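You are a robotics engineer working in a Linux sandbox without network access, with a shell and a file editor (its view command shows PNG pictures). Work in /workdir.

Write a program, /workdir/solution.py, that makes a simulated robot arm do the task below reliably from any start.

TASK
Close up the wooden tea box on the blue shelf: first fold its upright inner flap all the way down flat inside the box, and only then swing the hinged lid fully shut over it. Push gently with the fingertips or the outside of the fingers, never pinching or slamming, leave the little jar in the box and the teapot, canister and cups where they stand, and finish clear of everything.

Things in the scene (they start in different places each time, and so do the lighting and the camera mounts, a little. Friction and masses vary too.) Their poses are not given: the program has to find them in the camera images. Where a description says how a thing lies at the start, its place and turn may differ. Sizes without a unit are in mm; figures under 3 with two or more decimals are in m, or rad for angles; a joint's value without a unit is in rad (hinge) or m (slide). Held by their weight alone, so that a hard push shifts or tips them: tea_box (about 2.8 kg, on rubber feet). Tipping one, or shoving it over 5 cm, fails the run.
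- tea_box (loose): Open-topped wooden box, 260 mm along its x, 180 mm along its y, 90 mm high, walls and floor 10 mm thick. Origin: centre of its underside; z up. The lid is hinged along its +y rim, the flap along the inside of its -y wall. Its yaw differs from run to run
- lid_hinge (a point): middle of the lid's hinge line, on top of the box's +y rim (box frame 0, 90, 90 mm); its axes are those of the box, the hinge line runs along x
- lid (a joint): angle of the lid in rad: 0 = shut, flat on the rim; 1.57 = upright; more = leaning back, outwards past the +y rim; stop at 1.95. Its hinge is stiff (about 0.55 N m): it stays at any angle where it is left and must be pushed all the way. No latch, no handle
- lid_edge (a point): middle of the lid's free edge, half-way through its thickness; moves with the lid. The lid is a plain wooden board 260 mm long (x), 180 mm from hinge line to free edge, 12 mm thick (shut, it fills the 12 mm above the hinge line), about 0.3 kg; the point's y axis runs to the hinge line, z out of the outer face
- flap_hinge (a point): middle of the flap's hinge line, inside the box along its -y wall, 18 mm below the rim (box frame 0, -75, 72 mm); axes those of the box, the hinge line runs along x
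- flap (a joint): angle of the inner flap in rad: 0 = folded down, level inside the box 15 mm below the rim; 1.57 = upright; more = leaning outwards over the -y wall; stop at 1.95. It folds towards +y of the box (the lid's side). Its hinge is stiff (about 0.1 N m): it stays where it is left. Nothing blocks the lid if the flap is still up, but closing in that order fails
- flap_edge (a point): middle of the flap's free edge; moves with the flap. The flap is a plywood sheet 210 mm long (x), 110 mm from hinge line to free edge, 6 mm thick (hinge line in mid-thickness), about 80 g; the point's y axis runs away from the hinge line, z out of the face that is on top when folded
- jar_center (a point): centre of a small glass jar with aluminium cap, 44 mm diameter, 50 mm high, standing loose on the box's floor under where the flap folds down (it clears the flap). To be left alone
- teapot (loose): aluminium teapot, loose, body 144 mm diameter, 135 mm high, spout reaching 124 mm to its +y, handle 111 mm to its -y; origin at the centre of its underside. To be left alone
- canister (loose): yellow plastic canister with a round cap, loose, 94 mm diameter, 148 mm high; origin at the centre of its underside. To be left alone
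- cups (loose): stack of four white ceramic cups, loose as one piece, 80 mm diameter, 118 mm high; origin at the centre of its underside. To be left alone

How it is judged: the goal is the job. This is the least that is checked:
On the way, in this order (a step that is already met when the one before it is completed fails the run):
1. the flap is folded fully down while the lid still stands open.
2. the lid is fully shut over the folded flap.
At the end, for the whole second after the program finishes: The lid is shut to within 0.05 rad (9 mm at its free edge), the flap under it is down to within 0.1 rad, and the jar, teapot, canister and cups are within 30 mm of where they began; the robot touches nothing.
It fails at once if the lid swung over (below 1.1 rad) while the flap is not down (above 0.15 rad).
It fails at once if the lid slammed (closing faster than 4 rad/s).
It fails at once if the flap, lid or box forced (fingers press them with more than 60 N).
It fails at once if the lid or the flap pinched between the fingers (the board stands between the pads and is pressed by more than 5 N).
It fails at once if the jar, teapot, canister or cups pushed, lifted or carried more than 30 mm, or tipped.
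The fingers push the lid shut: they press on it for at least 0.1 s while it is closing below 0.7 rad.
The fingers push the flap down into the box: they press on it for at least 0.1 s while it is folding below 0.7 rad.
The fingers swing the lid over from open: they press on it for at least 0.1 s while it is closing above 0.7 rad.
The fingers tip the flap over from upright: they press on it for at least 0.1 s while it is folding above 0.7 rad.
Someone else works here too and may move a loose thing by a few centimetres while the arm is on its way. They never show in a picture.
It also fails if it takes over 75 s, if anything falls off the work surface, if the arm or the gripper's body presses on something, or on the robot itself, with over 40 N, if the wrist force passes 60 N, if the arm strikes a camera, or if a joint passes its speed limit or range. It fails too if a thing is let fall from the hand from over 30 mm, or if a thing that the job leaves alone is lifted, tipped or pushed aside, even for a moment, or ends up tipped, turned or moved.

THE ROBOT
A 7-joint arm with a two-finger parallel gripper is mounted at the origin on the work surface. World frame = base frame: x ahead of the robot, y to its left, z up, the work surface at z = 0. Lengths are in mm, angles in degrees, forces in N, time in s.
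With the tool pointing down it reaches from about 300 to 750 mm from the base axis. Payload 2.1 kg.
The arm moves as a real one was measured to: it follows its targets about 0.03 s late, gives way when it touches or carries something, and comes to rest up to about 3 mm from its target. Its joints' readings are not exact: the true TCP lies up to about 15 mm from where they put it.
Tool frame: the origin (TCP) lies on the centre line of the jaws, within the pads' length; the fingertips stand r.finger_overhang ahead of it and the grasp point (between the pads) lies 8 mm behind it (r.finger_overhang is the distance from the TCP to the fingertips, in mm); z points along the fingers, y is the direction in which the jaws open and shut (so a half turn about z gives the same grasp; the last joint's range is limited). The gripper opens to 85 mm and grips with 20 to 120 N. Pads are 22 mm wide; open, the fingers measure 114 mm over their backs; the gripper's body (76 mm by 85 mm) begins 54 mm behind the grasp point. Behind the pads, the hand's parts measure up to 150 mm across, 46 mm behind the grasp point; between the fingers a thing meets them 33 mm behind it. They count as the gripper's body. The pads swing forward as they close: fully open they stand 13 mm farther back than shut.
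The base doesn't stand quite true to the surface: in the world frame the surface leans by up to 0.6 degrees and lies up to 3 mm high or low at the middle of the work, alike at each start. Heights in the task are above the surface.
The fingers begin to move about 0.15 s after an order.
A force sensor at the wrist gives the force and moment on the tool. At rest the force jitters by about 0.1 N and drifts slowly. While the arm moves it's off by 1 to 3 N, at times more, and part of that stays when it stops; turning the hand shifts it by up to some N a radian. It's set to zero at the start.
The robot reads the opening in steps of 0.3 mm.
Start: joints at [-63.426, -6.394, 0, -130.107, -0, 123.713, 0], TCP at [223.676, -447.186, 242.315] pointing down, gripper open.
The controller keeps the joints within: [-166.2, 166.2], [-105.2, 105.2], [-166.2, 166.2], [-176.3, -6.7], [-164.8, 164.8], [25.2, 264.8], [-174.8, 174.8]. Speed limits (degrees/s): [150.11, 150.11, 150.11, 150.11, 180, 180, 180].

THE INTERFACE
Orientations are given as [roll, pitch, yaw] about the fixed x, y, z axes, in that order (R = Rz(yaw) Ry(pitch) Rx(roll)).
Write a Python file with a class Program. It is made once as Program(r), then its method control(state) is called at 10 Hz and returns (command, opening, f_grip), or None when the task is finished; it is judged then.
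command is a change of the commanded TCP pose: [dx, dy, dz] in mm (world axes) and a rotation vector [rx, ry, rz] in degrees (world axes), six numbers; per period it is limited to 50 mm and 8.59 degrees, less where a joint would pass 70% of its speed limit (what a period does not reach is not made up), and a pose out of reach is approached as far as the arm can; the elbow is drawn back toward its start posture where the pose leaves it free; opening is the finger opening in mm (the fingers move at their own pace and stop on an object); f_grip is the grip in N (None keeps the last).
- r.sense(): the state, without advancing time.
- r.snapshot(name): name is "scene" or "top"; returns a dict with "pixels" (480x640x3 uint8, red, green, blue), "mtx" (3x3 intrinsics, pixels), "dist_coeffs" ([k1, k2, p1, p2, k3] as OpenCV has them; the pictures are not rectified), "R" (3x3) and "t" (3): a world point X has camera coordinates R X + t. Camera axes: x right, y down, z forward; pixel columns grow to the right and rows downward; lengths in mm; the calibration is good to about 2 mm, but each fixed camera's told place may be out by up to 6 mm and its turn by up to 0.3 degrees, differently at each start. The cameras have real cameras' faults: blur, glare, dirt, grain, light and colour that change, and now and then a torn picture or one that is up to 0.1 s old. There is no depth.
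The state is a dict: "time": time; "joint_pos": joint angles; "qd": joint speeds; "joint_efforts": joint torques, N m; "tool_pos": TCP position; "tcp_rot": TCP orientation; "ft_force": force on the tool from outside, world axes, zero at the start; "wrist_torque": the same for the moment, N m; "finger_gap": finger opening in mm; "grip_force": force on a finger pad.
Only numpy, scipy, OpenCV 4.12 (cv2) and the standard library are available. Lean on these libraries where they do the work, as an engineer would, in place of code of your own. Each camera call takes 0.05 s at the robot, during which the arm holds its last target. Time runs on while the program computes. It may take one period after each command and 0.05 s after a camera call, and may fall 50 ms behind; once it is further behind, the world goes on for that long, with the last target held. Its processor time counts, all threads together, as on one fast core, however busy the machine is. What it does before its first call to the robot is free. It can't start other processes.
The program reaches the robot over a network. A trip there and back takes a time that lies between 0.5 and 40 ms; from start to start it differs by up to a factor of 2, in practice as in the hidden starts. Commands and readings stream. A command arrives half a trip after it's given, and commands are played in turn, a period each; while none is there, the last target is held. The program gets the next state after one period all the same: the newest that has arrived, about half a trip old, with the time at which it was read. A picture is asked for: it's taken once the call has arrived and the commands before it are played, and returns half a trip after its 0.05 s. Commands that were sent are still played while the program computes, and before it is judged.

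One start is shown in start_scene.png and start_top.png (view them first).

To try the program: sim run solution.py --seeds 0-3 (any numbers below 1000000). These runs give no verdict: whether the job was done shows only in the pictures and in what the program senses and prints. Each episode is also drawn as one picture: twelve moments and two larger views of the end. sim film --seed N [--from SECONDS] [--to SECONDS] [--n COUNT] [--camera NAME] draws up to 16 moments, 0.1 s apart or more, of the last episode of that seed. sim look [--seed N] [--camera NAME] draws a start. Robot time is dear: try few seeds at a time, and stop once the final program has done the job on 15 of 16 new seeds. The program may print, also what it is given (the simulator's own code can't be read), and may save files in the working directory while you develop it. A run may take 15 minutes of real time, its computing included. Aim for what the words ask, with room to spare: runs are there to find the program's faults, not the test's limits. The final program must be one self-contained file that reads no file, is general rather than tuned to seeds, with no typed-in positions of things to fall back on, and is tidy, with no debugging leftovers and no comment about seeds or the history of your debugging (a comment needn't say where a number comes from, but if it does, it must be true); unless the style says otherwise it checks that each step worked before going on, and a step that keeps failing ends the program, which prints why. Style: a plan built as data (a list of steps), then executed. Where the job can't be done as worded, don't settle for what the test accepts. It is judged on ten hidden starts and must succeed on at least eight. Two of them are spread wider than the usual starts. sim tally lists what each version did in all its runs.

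View /workdir/start_scene.png

View /workdir/start_top.png

```bash
cd /workdir; ls -la; sim --help; sim run --help; sim look --help; sim film --help; nproc; python3 -c "import cv2,scipy,numpy;print(cv2.__version__,scipy.__version__,numpy.__version__)"; pip list 2>/dev/null
```

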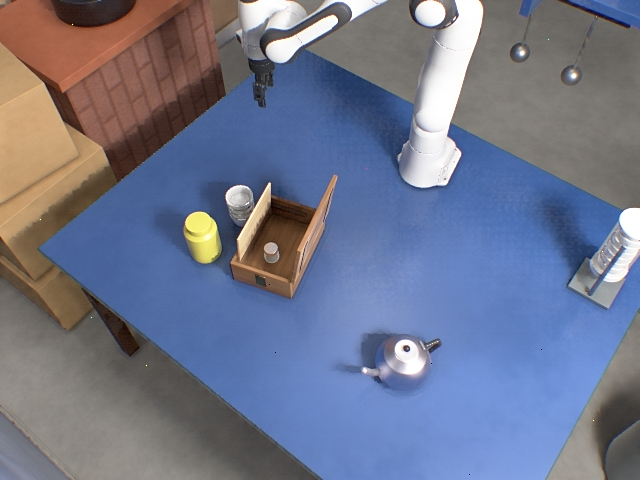

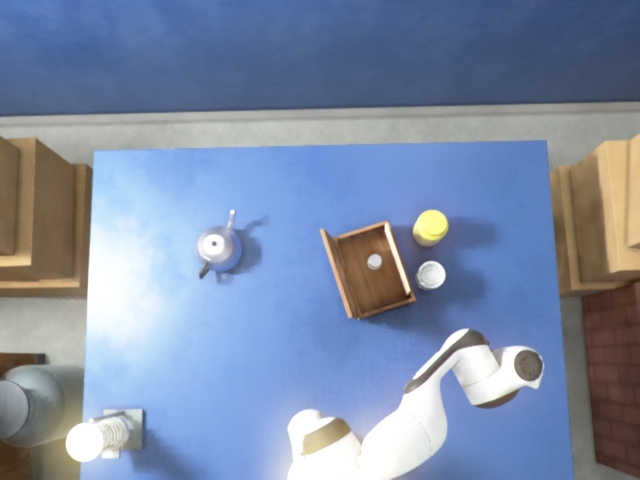

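```text
total 724
drwxr-xr-x  3 agent agent   4096 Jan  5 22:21 .
drwxr-xr-x 23 root  root    4096 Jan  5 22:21 ..
drwxr-xr-x  2 agent agent   4096 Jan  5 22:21 pics
-rw-r--r--  1 agent agent 387224 Jan  1  1970 start_scene.png
-rw-r--r--  1 agent agent 336475 Jan  1  1970 start_top.png
usage: sim [-h] {run,look,film,tally} ...

positional arguments:
  {run,look,film,tally}

options:
  -h, --help            show this help message and exit
usage: sim run [-h] [--seeds SEEDS] [--film] program

positional arguments:
  program

options:
  -h, --help     show this help message and exit
  --seeds SEEDS
  --film
usage: sim look [-h] [--seed SEED] [--camera CAMERA]

options:
  -h, --help       show this help message and exit
  --seed SEED
  --camera CAMERA
usage: sim film [-h] [--seed SEED] [--from START] [--to STOP] [--n N]
                [--camera CAMERA]

options:
  -h, --help       show this help message and exit
  --seed SEED
  --from START
  --to STOP
  --n N
  --camera CAMERA
4
4.12.0 1.16.1 2.3.5
```

```bash
cd /workdir; time sim look --seed 1; sim look --seed 2 --camera top; ls -la pics . ; sim tally
```

```text
picture: /workdir/pics/look_1.png
picture: /workdir/pics/look_2.png
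.:
total 724
drwxr-xr-x  3 agent agent   4096 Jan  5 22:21 .
drwxr-xr-x 23 root  root    4096 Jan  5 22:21 ..
drwxr-xr-x  2 agent agent   4096 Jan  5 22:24 pics
-rw-r--r--  1 agent agent 387224 Jan  1  1970 start_scene.png
-rw-r--r--  1 agent agent 336475 Jan  1  1970 start_top.png

pics:
total 768
drwxr-xr-x 2 agent agent   4096 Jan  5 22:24 .
drwxr-xr-x 3 agent agent   4096 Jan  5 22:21 ..
-rw-r--r-- 1 agent agent 338386 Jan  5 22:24 look_1.png
-rw-r--r-- 1 agent agent 435093 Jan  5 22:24 look_2.png
no runs yet

real	0m2.196s
user	0m0.020s
sys	0m0.010s
```

View /workdir/pics/look_1.png

View /workdir/pics/look_2.png

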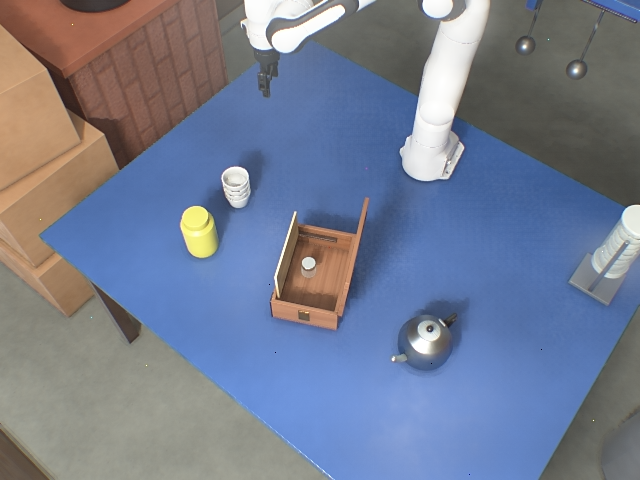

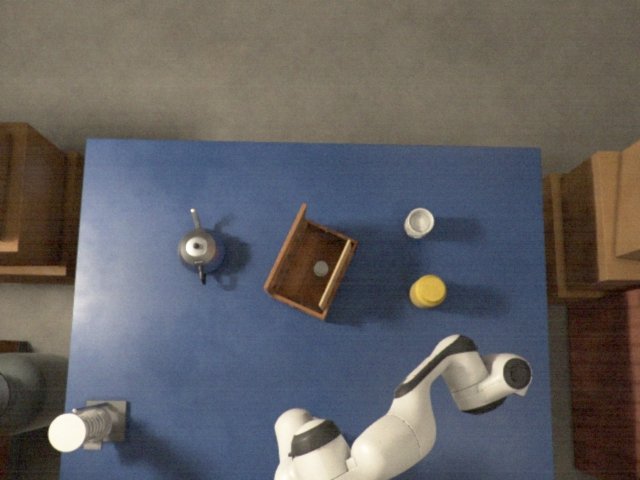

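```bash
cd /workdir; mkdir -p dev data; for s in $(seq 10 39); do sim look --seed $s --camera top >/dev/null; done
python3 - <<E
import cv2,numpy as np
ims=[cv2.imread(f'pics/look_{s}.png')[130:400,130:530] for s in range(10,40)]
cv2.imwrite('dev/sheet.png',np.vstack([np.hstack(ims[i*5:i*5+5]) for i in range(6)]))
E
cat > dev/cap.py <<E
import pickle,time,os
class Program:
    def __init__(s,r):
        s.r=r
    def control(s,st):
        d={'st':st,'top':[],'scene':[]}
        for i in range(3):
            for n in ('top','scene'): d[n].append(s.r.snapshot(n))
        fn='/workdir/data/cap_%d.pkl'%int(abs(d['top'][0]['t'][0]*1e4))
        pickle.dump(d,open(fn,'wb'))
        print(fn,st,s.r.finger_overhang,[a for a in dir(s.r) if a[0]!='_'])
        for n in ('top','scene'): print({k:v for k,v in d[n][0].items() if k!='pixels'})
        return None
E
time sim run dev/cap.py --seeds 0-1; ls data pics
```

View /workdir/dev/sheet.png

```text
seed 0: ran (1.64 s)
  peaks (forces smoothed over 0.04 s; joint_speed as a share of its limit): {'wrist_N': 0.05, 'joint_speed': 0.0}
  printed:
    /workdir/data/cap_364637.pkl {'time': 0.0, 'joint_pos': array([-6.34264997e+01, -6.40194174e+00,  1.17838893e-04, -1.30208594e+02,
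           -3.45281956e-03,  1.23735555e+02,  1.21450032e-04]), 'qd': array([-0.13423497, -0.05035812, -0.1250243 ,  0.01915044,  0.05993302,
            0.20335533, -0.00777998]), 'joint_efforts': array([ 9.15737018e-02, -2.75334432e+01,  2.19407938e-02,  2.34734419e+01,
            6.63477526e-01,  2.55838996e+00,  1.11023624e-01]), 'tool_pos': array([ 223.39218275, -446.64106337,  241.61577291]), 'tcp_rot': array([ 1.79997118e+02,  7.10972154e-02, -6.34245865e+01]), 'ft_force': array([0., 0., 0.]), 'wrist_torque': array([-0.00225132, -0.00145624, -0.00338634]), 'grip_force': 0.0, 'finger_gap': 85.39999999999999} 11.0 ['PlanningError', 'finger_overhang', 'sense', 'snapshot']
    {'mtx': array([[608.4       ,   0.        , 325.63333333],
           [  0.        , 608.4       , 259.5       ],
           [  0.        ,   0.        ,   1.        ]]), 'dist_coeffs': array([-0.0055,  0.    ,  0.    ,  0.    ,  0.    ]), 'R': array([[-0.00731265, -0.99994084,  0.00805253],
           [-0.98767458,  0.00596339, -0.15640766],
           [ 0.15635039, -0.00909703, -0.98765976]]), 't': array([ -36.46379677,  554.54388698, 1828.65511841])}
    {'mtx': array([[616.66666667,   0.        , 319.5       ],
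           [  0.        , 616.66666667, 239.5       ],
           [  0.        ,   0.        ,   1.        ]]), 'dist_coeffs': array([0., 0., 0., 0., 0.]), 'R': array([[-0.64421251,  0.764844  ,  0.001974  ],
           [ 0.63918829,  0.53978905, -0.5477829 ],
           [-0.42003401, -0.35162684, -0.83661819]]), 't': array([ 348.41511601, -230.96432215, 2023.48318124])}
seed 1: ran (1.66 s)
  peaks (forces smoothed over 0.04 s; joint_speed as a share of its limit): {'wrist_N': 0.05, 'joint_speed': 0.0}
  printed:
    /workdir/data/cap_113977.pkl {'time': 0.0, 'joint_pos': array([-6.34264247e+01, -6.40187301e+00,  1.32554302e-05, -1.30208668e+02,
           -3.43163515e-03,  1.23735753e+02, -2.67777785e-05]), 'qd': array([-0.11541696, -0.00256712,  0.12049314,  0.13047684,  0.07608652,
            0.10567519,  0.02908792]), 'joint_efforts': array([  0.09358913, -27.51844644,   0.02915027,  23.49129382,
             0.67683643,   2.56414975,   0.11078882]), 'tool_pos': array([ 223.39215847, -446.64139222,  241.61488767]), 'tcp_rot': array([ 1.79997147e+02,  7.10422366e-02, -6.34244790e+01]), 'ft_force': array([0., 0., 0.]), 'wrist_torque': array([ 0.00334167, -0.0076456 ,  0.00226203]), 'grip_force': 0.0, 'finger_gap': 85.39999999999999} 11.0 ['PlanningError', 'finger_overhang', 'sense', 'snapshot']
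    {'mtx': array([[608.4       ,   0.        , 325.63333333],
           [  0.        , 608.4       , 259.5       ],
           [  0.        ,   0.        ,   1.        ]]), 'dist_coeffs': array([-0.0055,  0.    ,  0.    ,  0.    ,  0.    ]), 'R': array([[-0.01993368, -0.99979927,  0.0020183 ],
           [-0.98664176,  0.01934482, -0.1617523 ],
           [ 0.16168079, -0.00521566, -0.98682933]]), 't': array([ -11.39770785,  550.62605787, 1849.37405058])}
    {'mtx': array([[616.66666667,   0.        , 319.5       ],
           [  0.        , 616.66666667, 239.5       ],
           [  0.        ,   0.        ,   1.        ]]), 'dist_coeffs': array([0., 0., 0., 0., 0.]), 'R': array([[-6.23829981e-01,  7.81559938e-01, -4.67277148e-04],
           [ 6.54400278e-01,  5.22005884e-01, -5.47055878e-01],
           [-4.27313036e-01, -3.41575644e-01, -8.37095961e-01]]), 't': array([ 336.48287379, -251.95188649, 1989.1849767 ])}
2 run
data:
cap_113977.pkl
cap_364637.pkl

pics:
look_1.png
look_10.png
look_11.png
look_12.png
look_13.png
look_14.png
look_15.png
look_16.png
look_17.png
look_18.png
look_19.png
look_2.png
look_20.png
look_21.png
look_22.png
look_23.png
look_24.png
look_25.png
look_26.png
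look_27.png
look_28.png
look_29.png
look_3.png
look_30.png
look_31.png
look_32.png
look_4.png
look_5.png
look_6.png
look_7.png
look_8.png
look_9.png
[ WARN:0@0.169] global loadsave.cpp:275 findDecoder imread_('pics/look_33.png'): can't open/read file: check file path/integrity
Traceback (most recent call last):
  File "<stdin>", line 2, in <module>
TypeError: 'NoneType' object is not subscriptable

real	0m4.750s
user	0m0.024s
sys	0m0.004s
```

```text
The path /workdir/dev/sheet.png does not exist. Please provide a valid path.
```

```bash
cd /workdir; python3 - <<E
import cv2,numpy as np
ims=[cv2.putText(cv2.imread(f'pics/look_{s-7}.png')[130:400,130:530].copy(),str(s),(5,20),0,.7,(0,0,255),2) for s in range(10,40)]
cv2.imwrite('dev/sheet.png',np.vstack([np.hstack(ims[i*5:i*5+5]) for i in range(6)]))
E
```

View /workdir/dev/sheet.png

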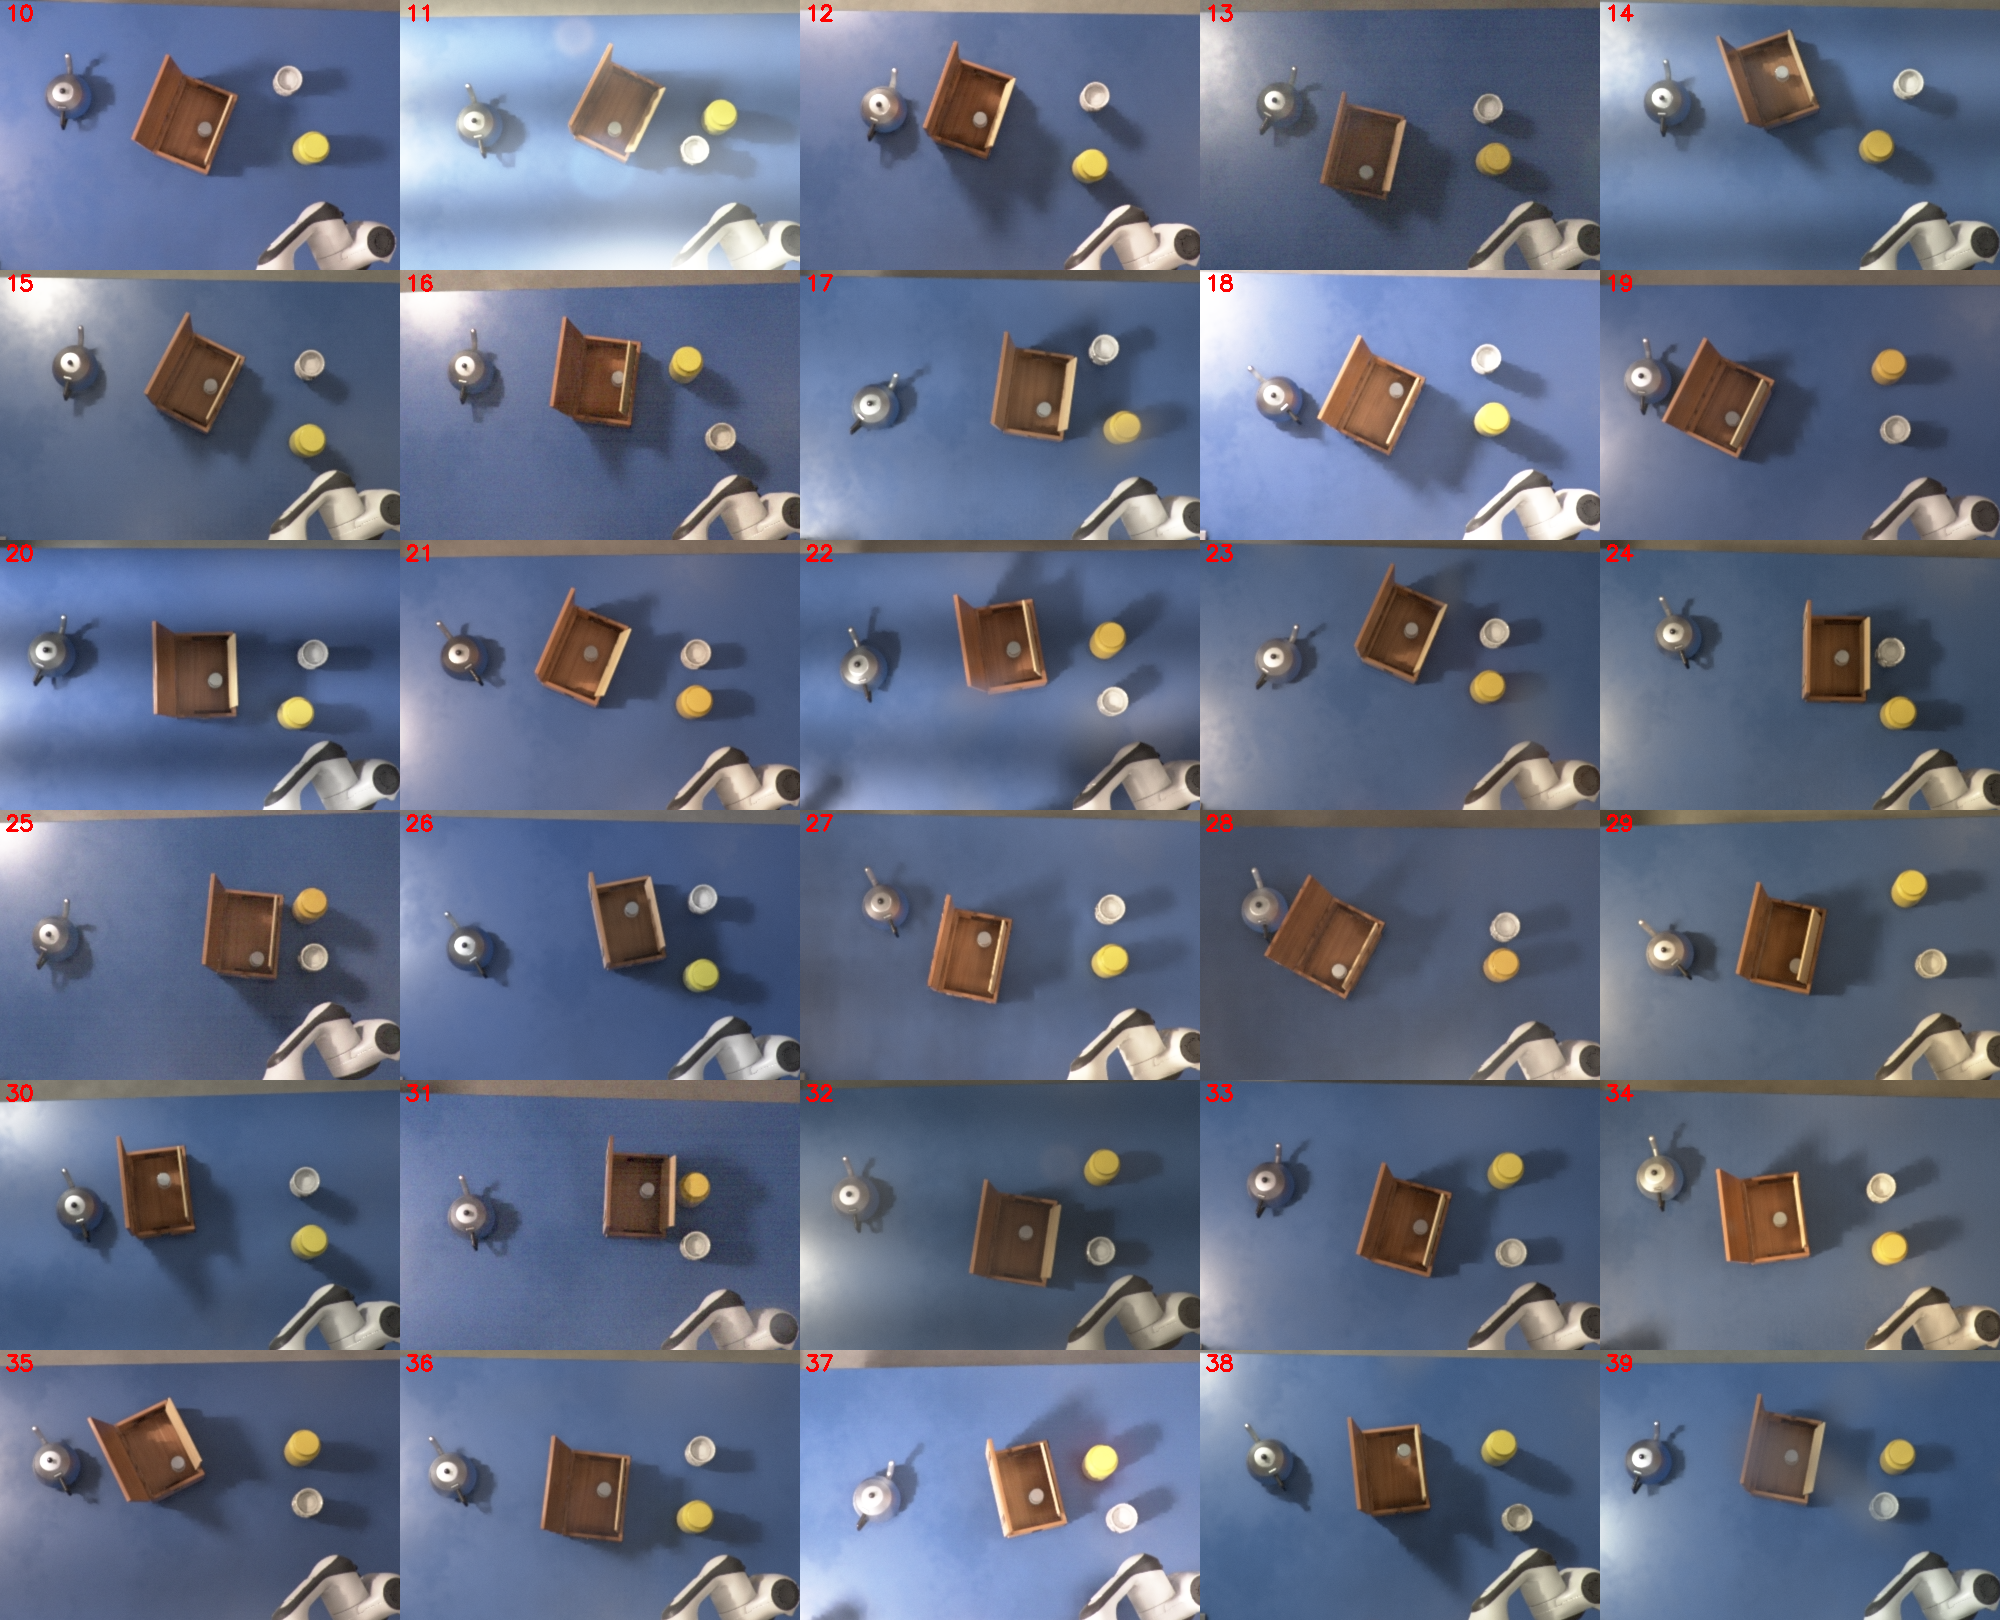

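```bash
cd /workdir; mv data/cap_364637.pkl data/s0.pkl; mv data/cap_113977.pkl data/s1.pkl
cat > dev/cap.py <<E
import pickle
class Program:
    def __init__(s,r):
        s.r=r
    def control(s,st):
        d={'st':st,'top':[],'scene':[]}
        for i in range(3):
            for n in ('top','scene'): d[n].append(s.r.snapshot(n))
        pickle.dump(d,open('/workdir/data/cap.pkl','wb'))
        return None
E
for s in 11 13 14 18 19 24 25 28 31 35 37 39; do sim run dev/cap.py --seeds $s >/dev/null; mv data/cap.pkl data/s$s.pkl; done
cat > dev/zoom.py <<E
import pickle,cv2,numpy as np
rows=[]
for s in [11,13,18,19,24,28,31,35,37,39]:
    d=pickle.load(open(f'data/s{s}.pkl','rb'))
    a=d['scene'][0]['pixels'][150:390,170:490]; b=d['top'][0]['pixels'][130:370,160:480]
    rows.append(cv2.resize(np.hstack([a,b])[...,::-1],None,fx=1.55,fy=1.55,interpolation=cv2.INTER_CUBIC))
cv2.imwrite('dev/z.png',np.vstack([np.hstack(rows[i:i+2]) for i in range(0,10,2)]))
E
python3 dev/zoom.py
```

View /workdir/dev/z.png

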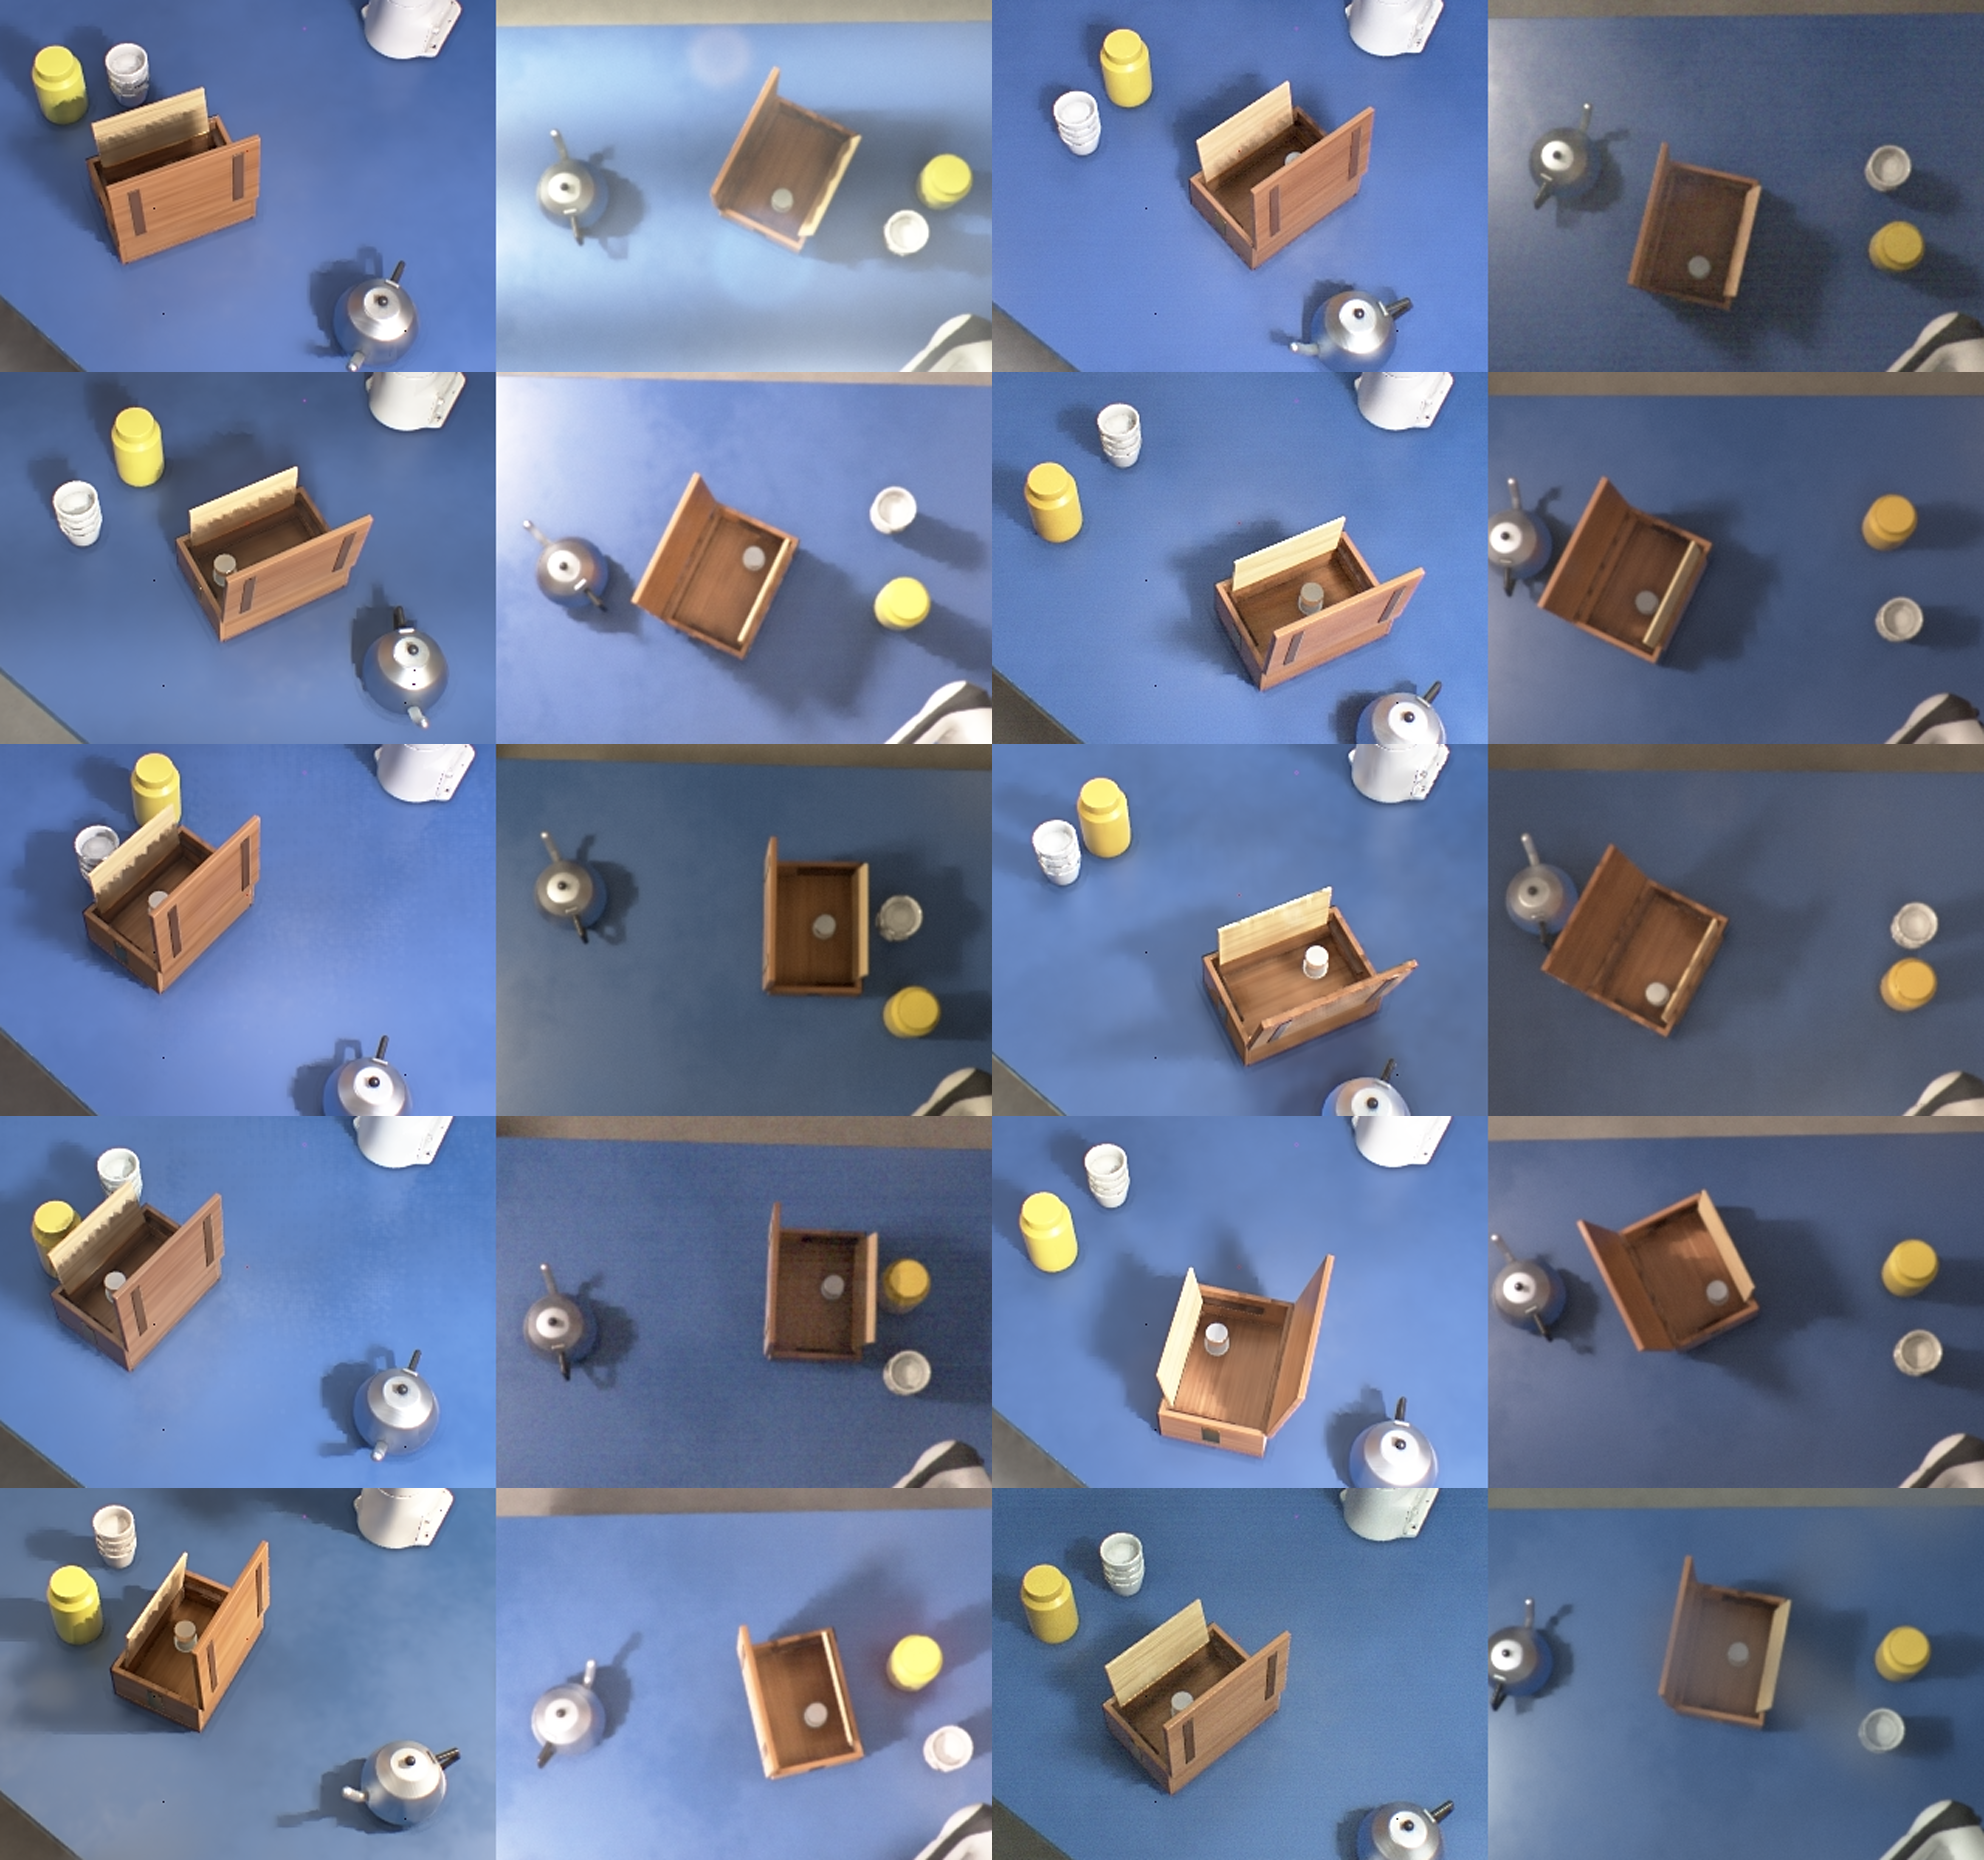

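```bash
cd /workdir; cat > dev/feat.py <<E
import pickle,cv2,numpy as np
rows=[]
for s in [11,13,19,24,28,31,35,37,39]:
    d=pickle.load(open(f'data/s{s}.pkl','rb'))
    row=[]
    for n,sl in (('scene',np.s_[150:370,170:460]),('top',np.s_[130:350,190:480])):
        im=np.median([x['pixels'] for x in d[n]],axis=0).astype(np.float32)
        im=cv2.GaussianBlur(im,(0,0),.8)[sl]
        R,G,B=cv2.split(im)
        warm=(R-B)/(R+B+10)
        hsv=cv2.cvtColor(im/255,cv2.COLOR_RGB2HSV)
        yel=(G-B)/(G+B+10)-(R-G)/(R+G+10)
        cm=lambda v,a,b:cv2.applyColorMap(np.clip((v-a)/(b-a)*255,0,255).astype(np.uint8),cv2.COLORMAP_JET)
        row+= [cm(warm,-.5,.5),cm((R-G)/(R+G+10),-.1,.3),cm(yel,-.1,.4)]
    rows.append(np.hstack(row))
cv2.imwrite('dev/z.png',np.vstack(rows))
from scipy.spatial.transform import Rotation as Ro
st=d['st'];T=np.eye(4)
for (a,dd,al),q in zip([(0,333,0),(0,0,-90),(0,316,90),(82.5,0,90),(-82.5,384,-90),(0,0,90),(88,0,90)],st['joint_pos']):
    A=np.eye(4);A[:3,:3]=Ro.from_euler('XZ',[al,q],degrees=True).as_matrix();A[:3,3]=Ro.from_euler('x',al,degrees=True).apply([a,0,dd]);T=T@A
print(T[:3,:3].T@(st['tool_pos']-T[:3,3]),(Ro.from_matrix(T[:3,:3]).inv()*Ro.from_euler('xyz',st['tcp_rot'],degrees=True)).as_rotvec(degrees=True))
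E
python3 dev/feat.py; ls pics | grep -v look; sim look --camera foo
```

View /workdir/dev/z.png

```text
[ 7.52351163e-14 -6.97643542e-13  2.69400000e+02] [ 9.79014488e-14 -1.95647597e-14  6.30001741e-15]
refused: cameras: scene, top
```

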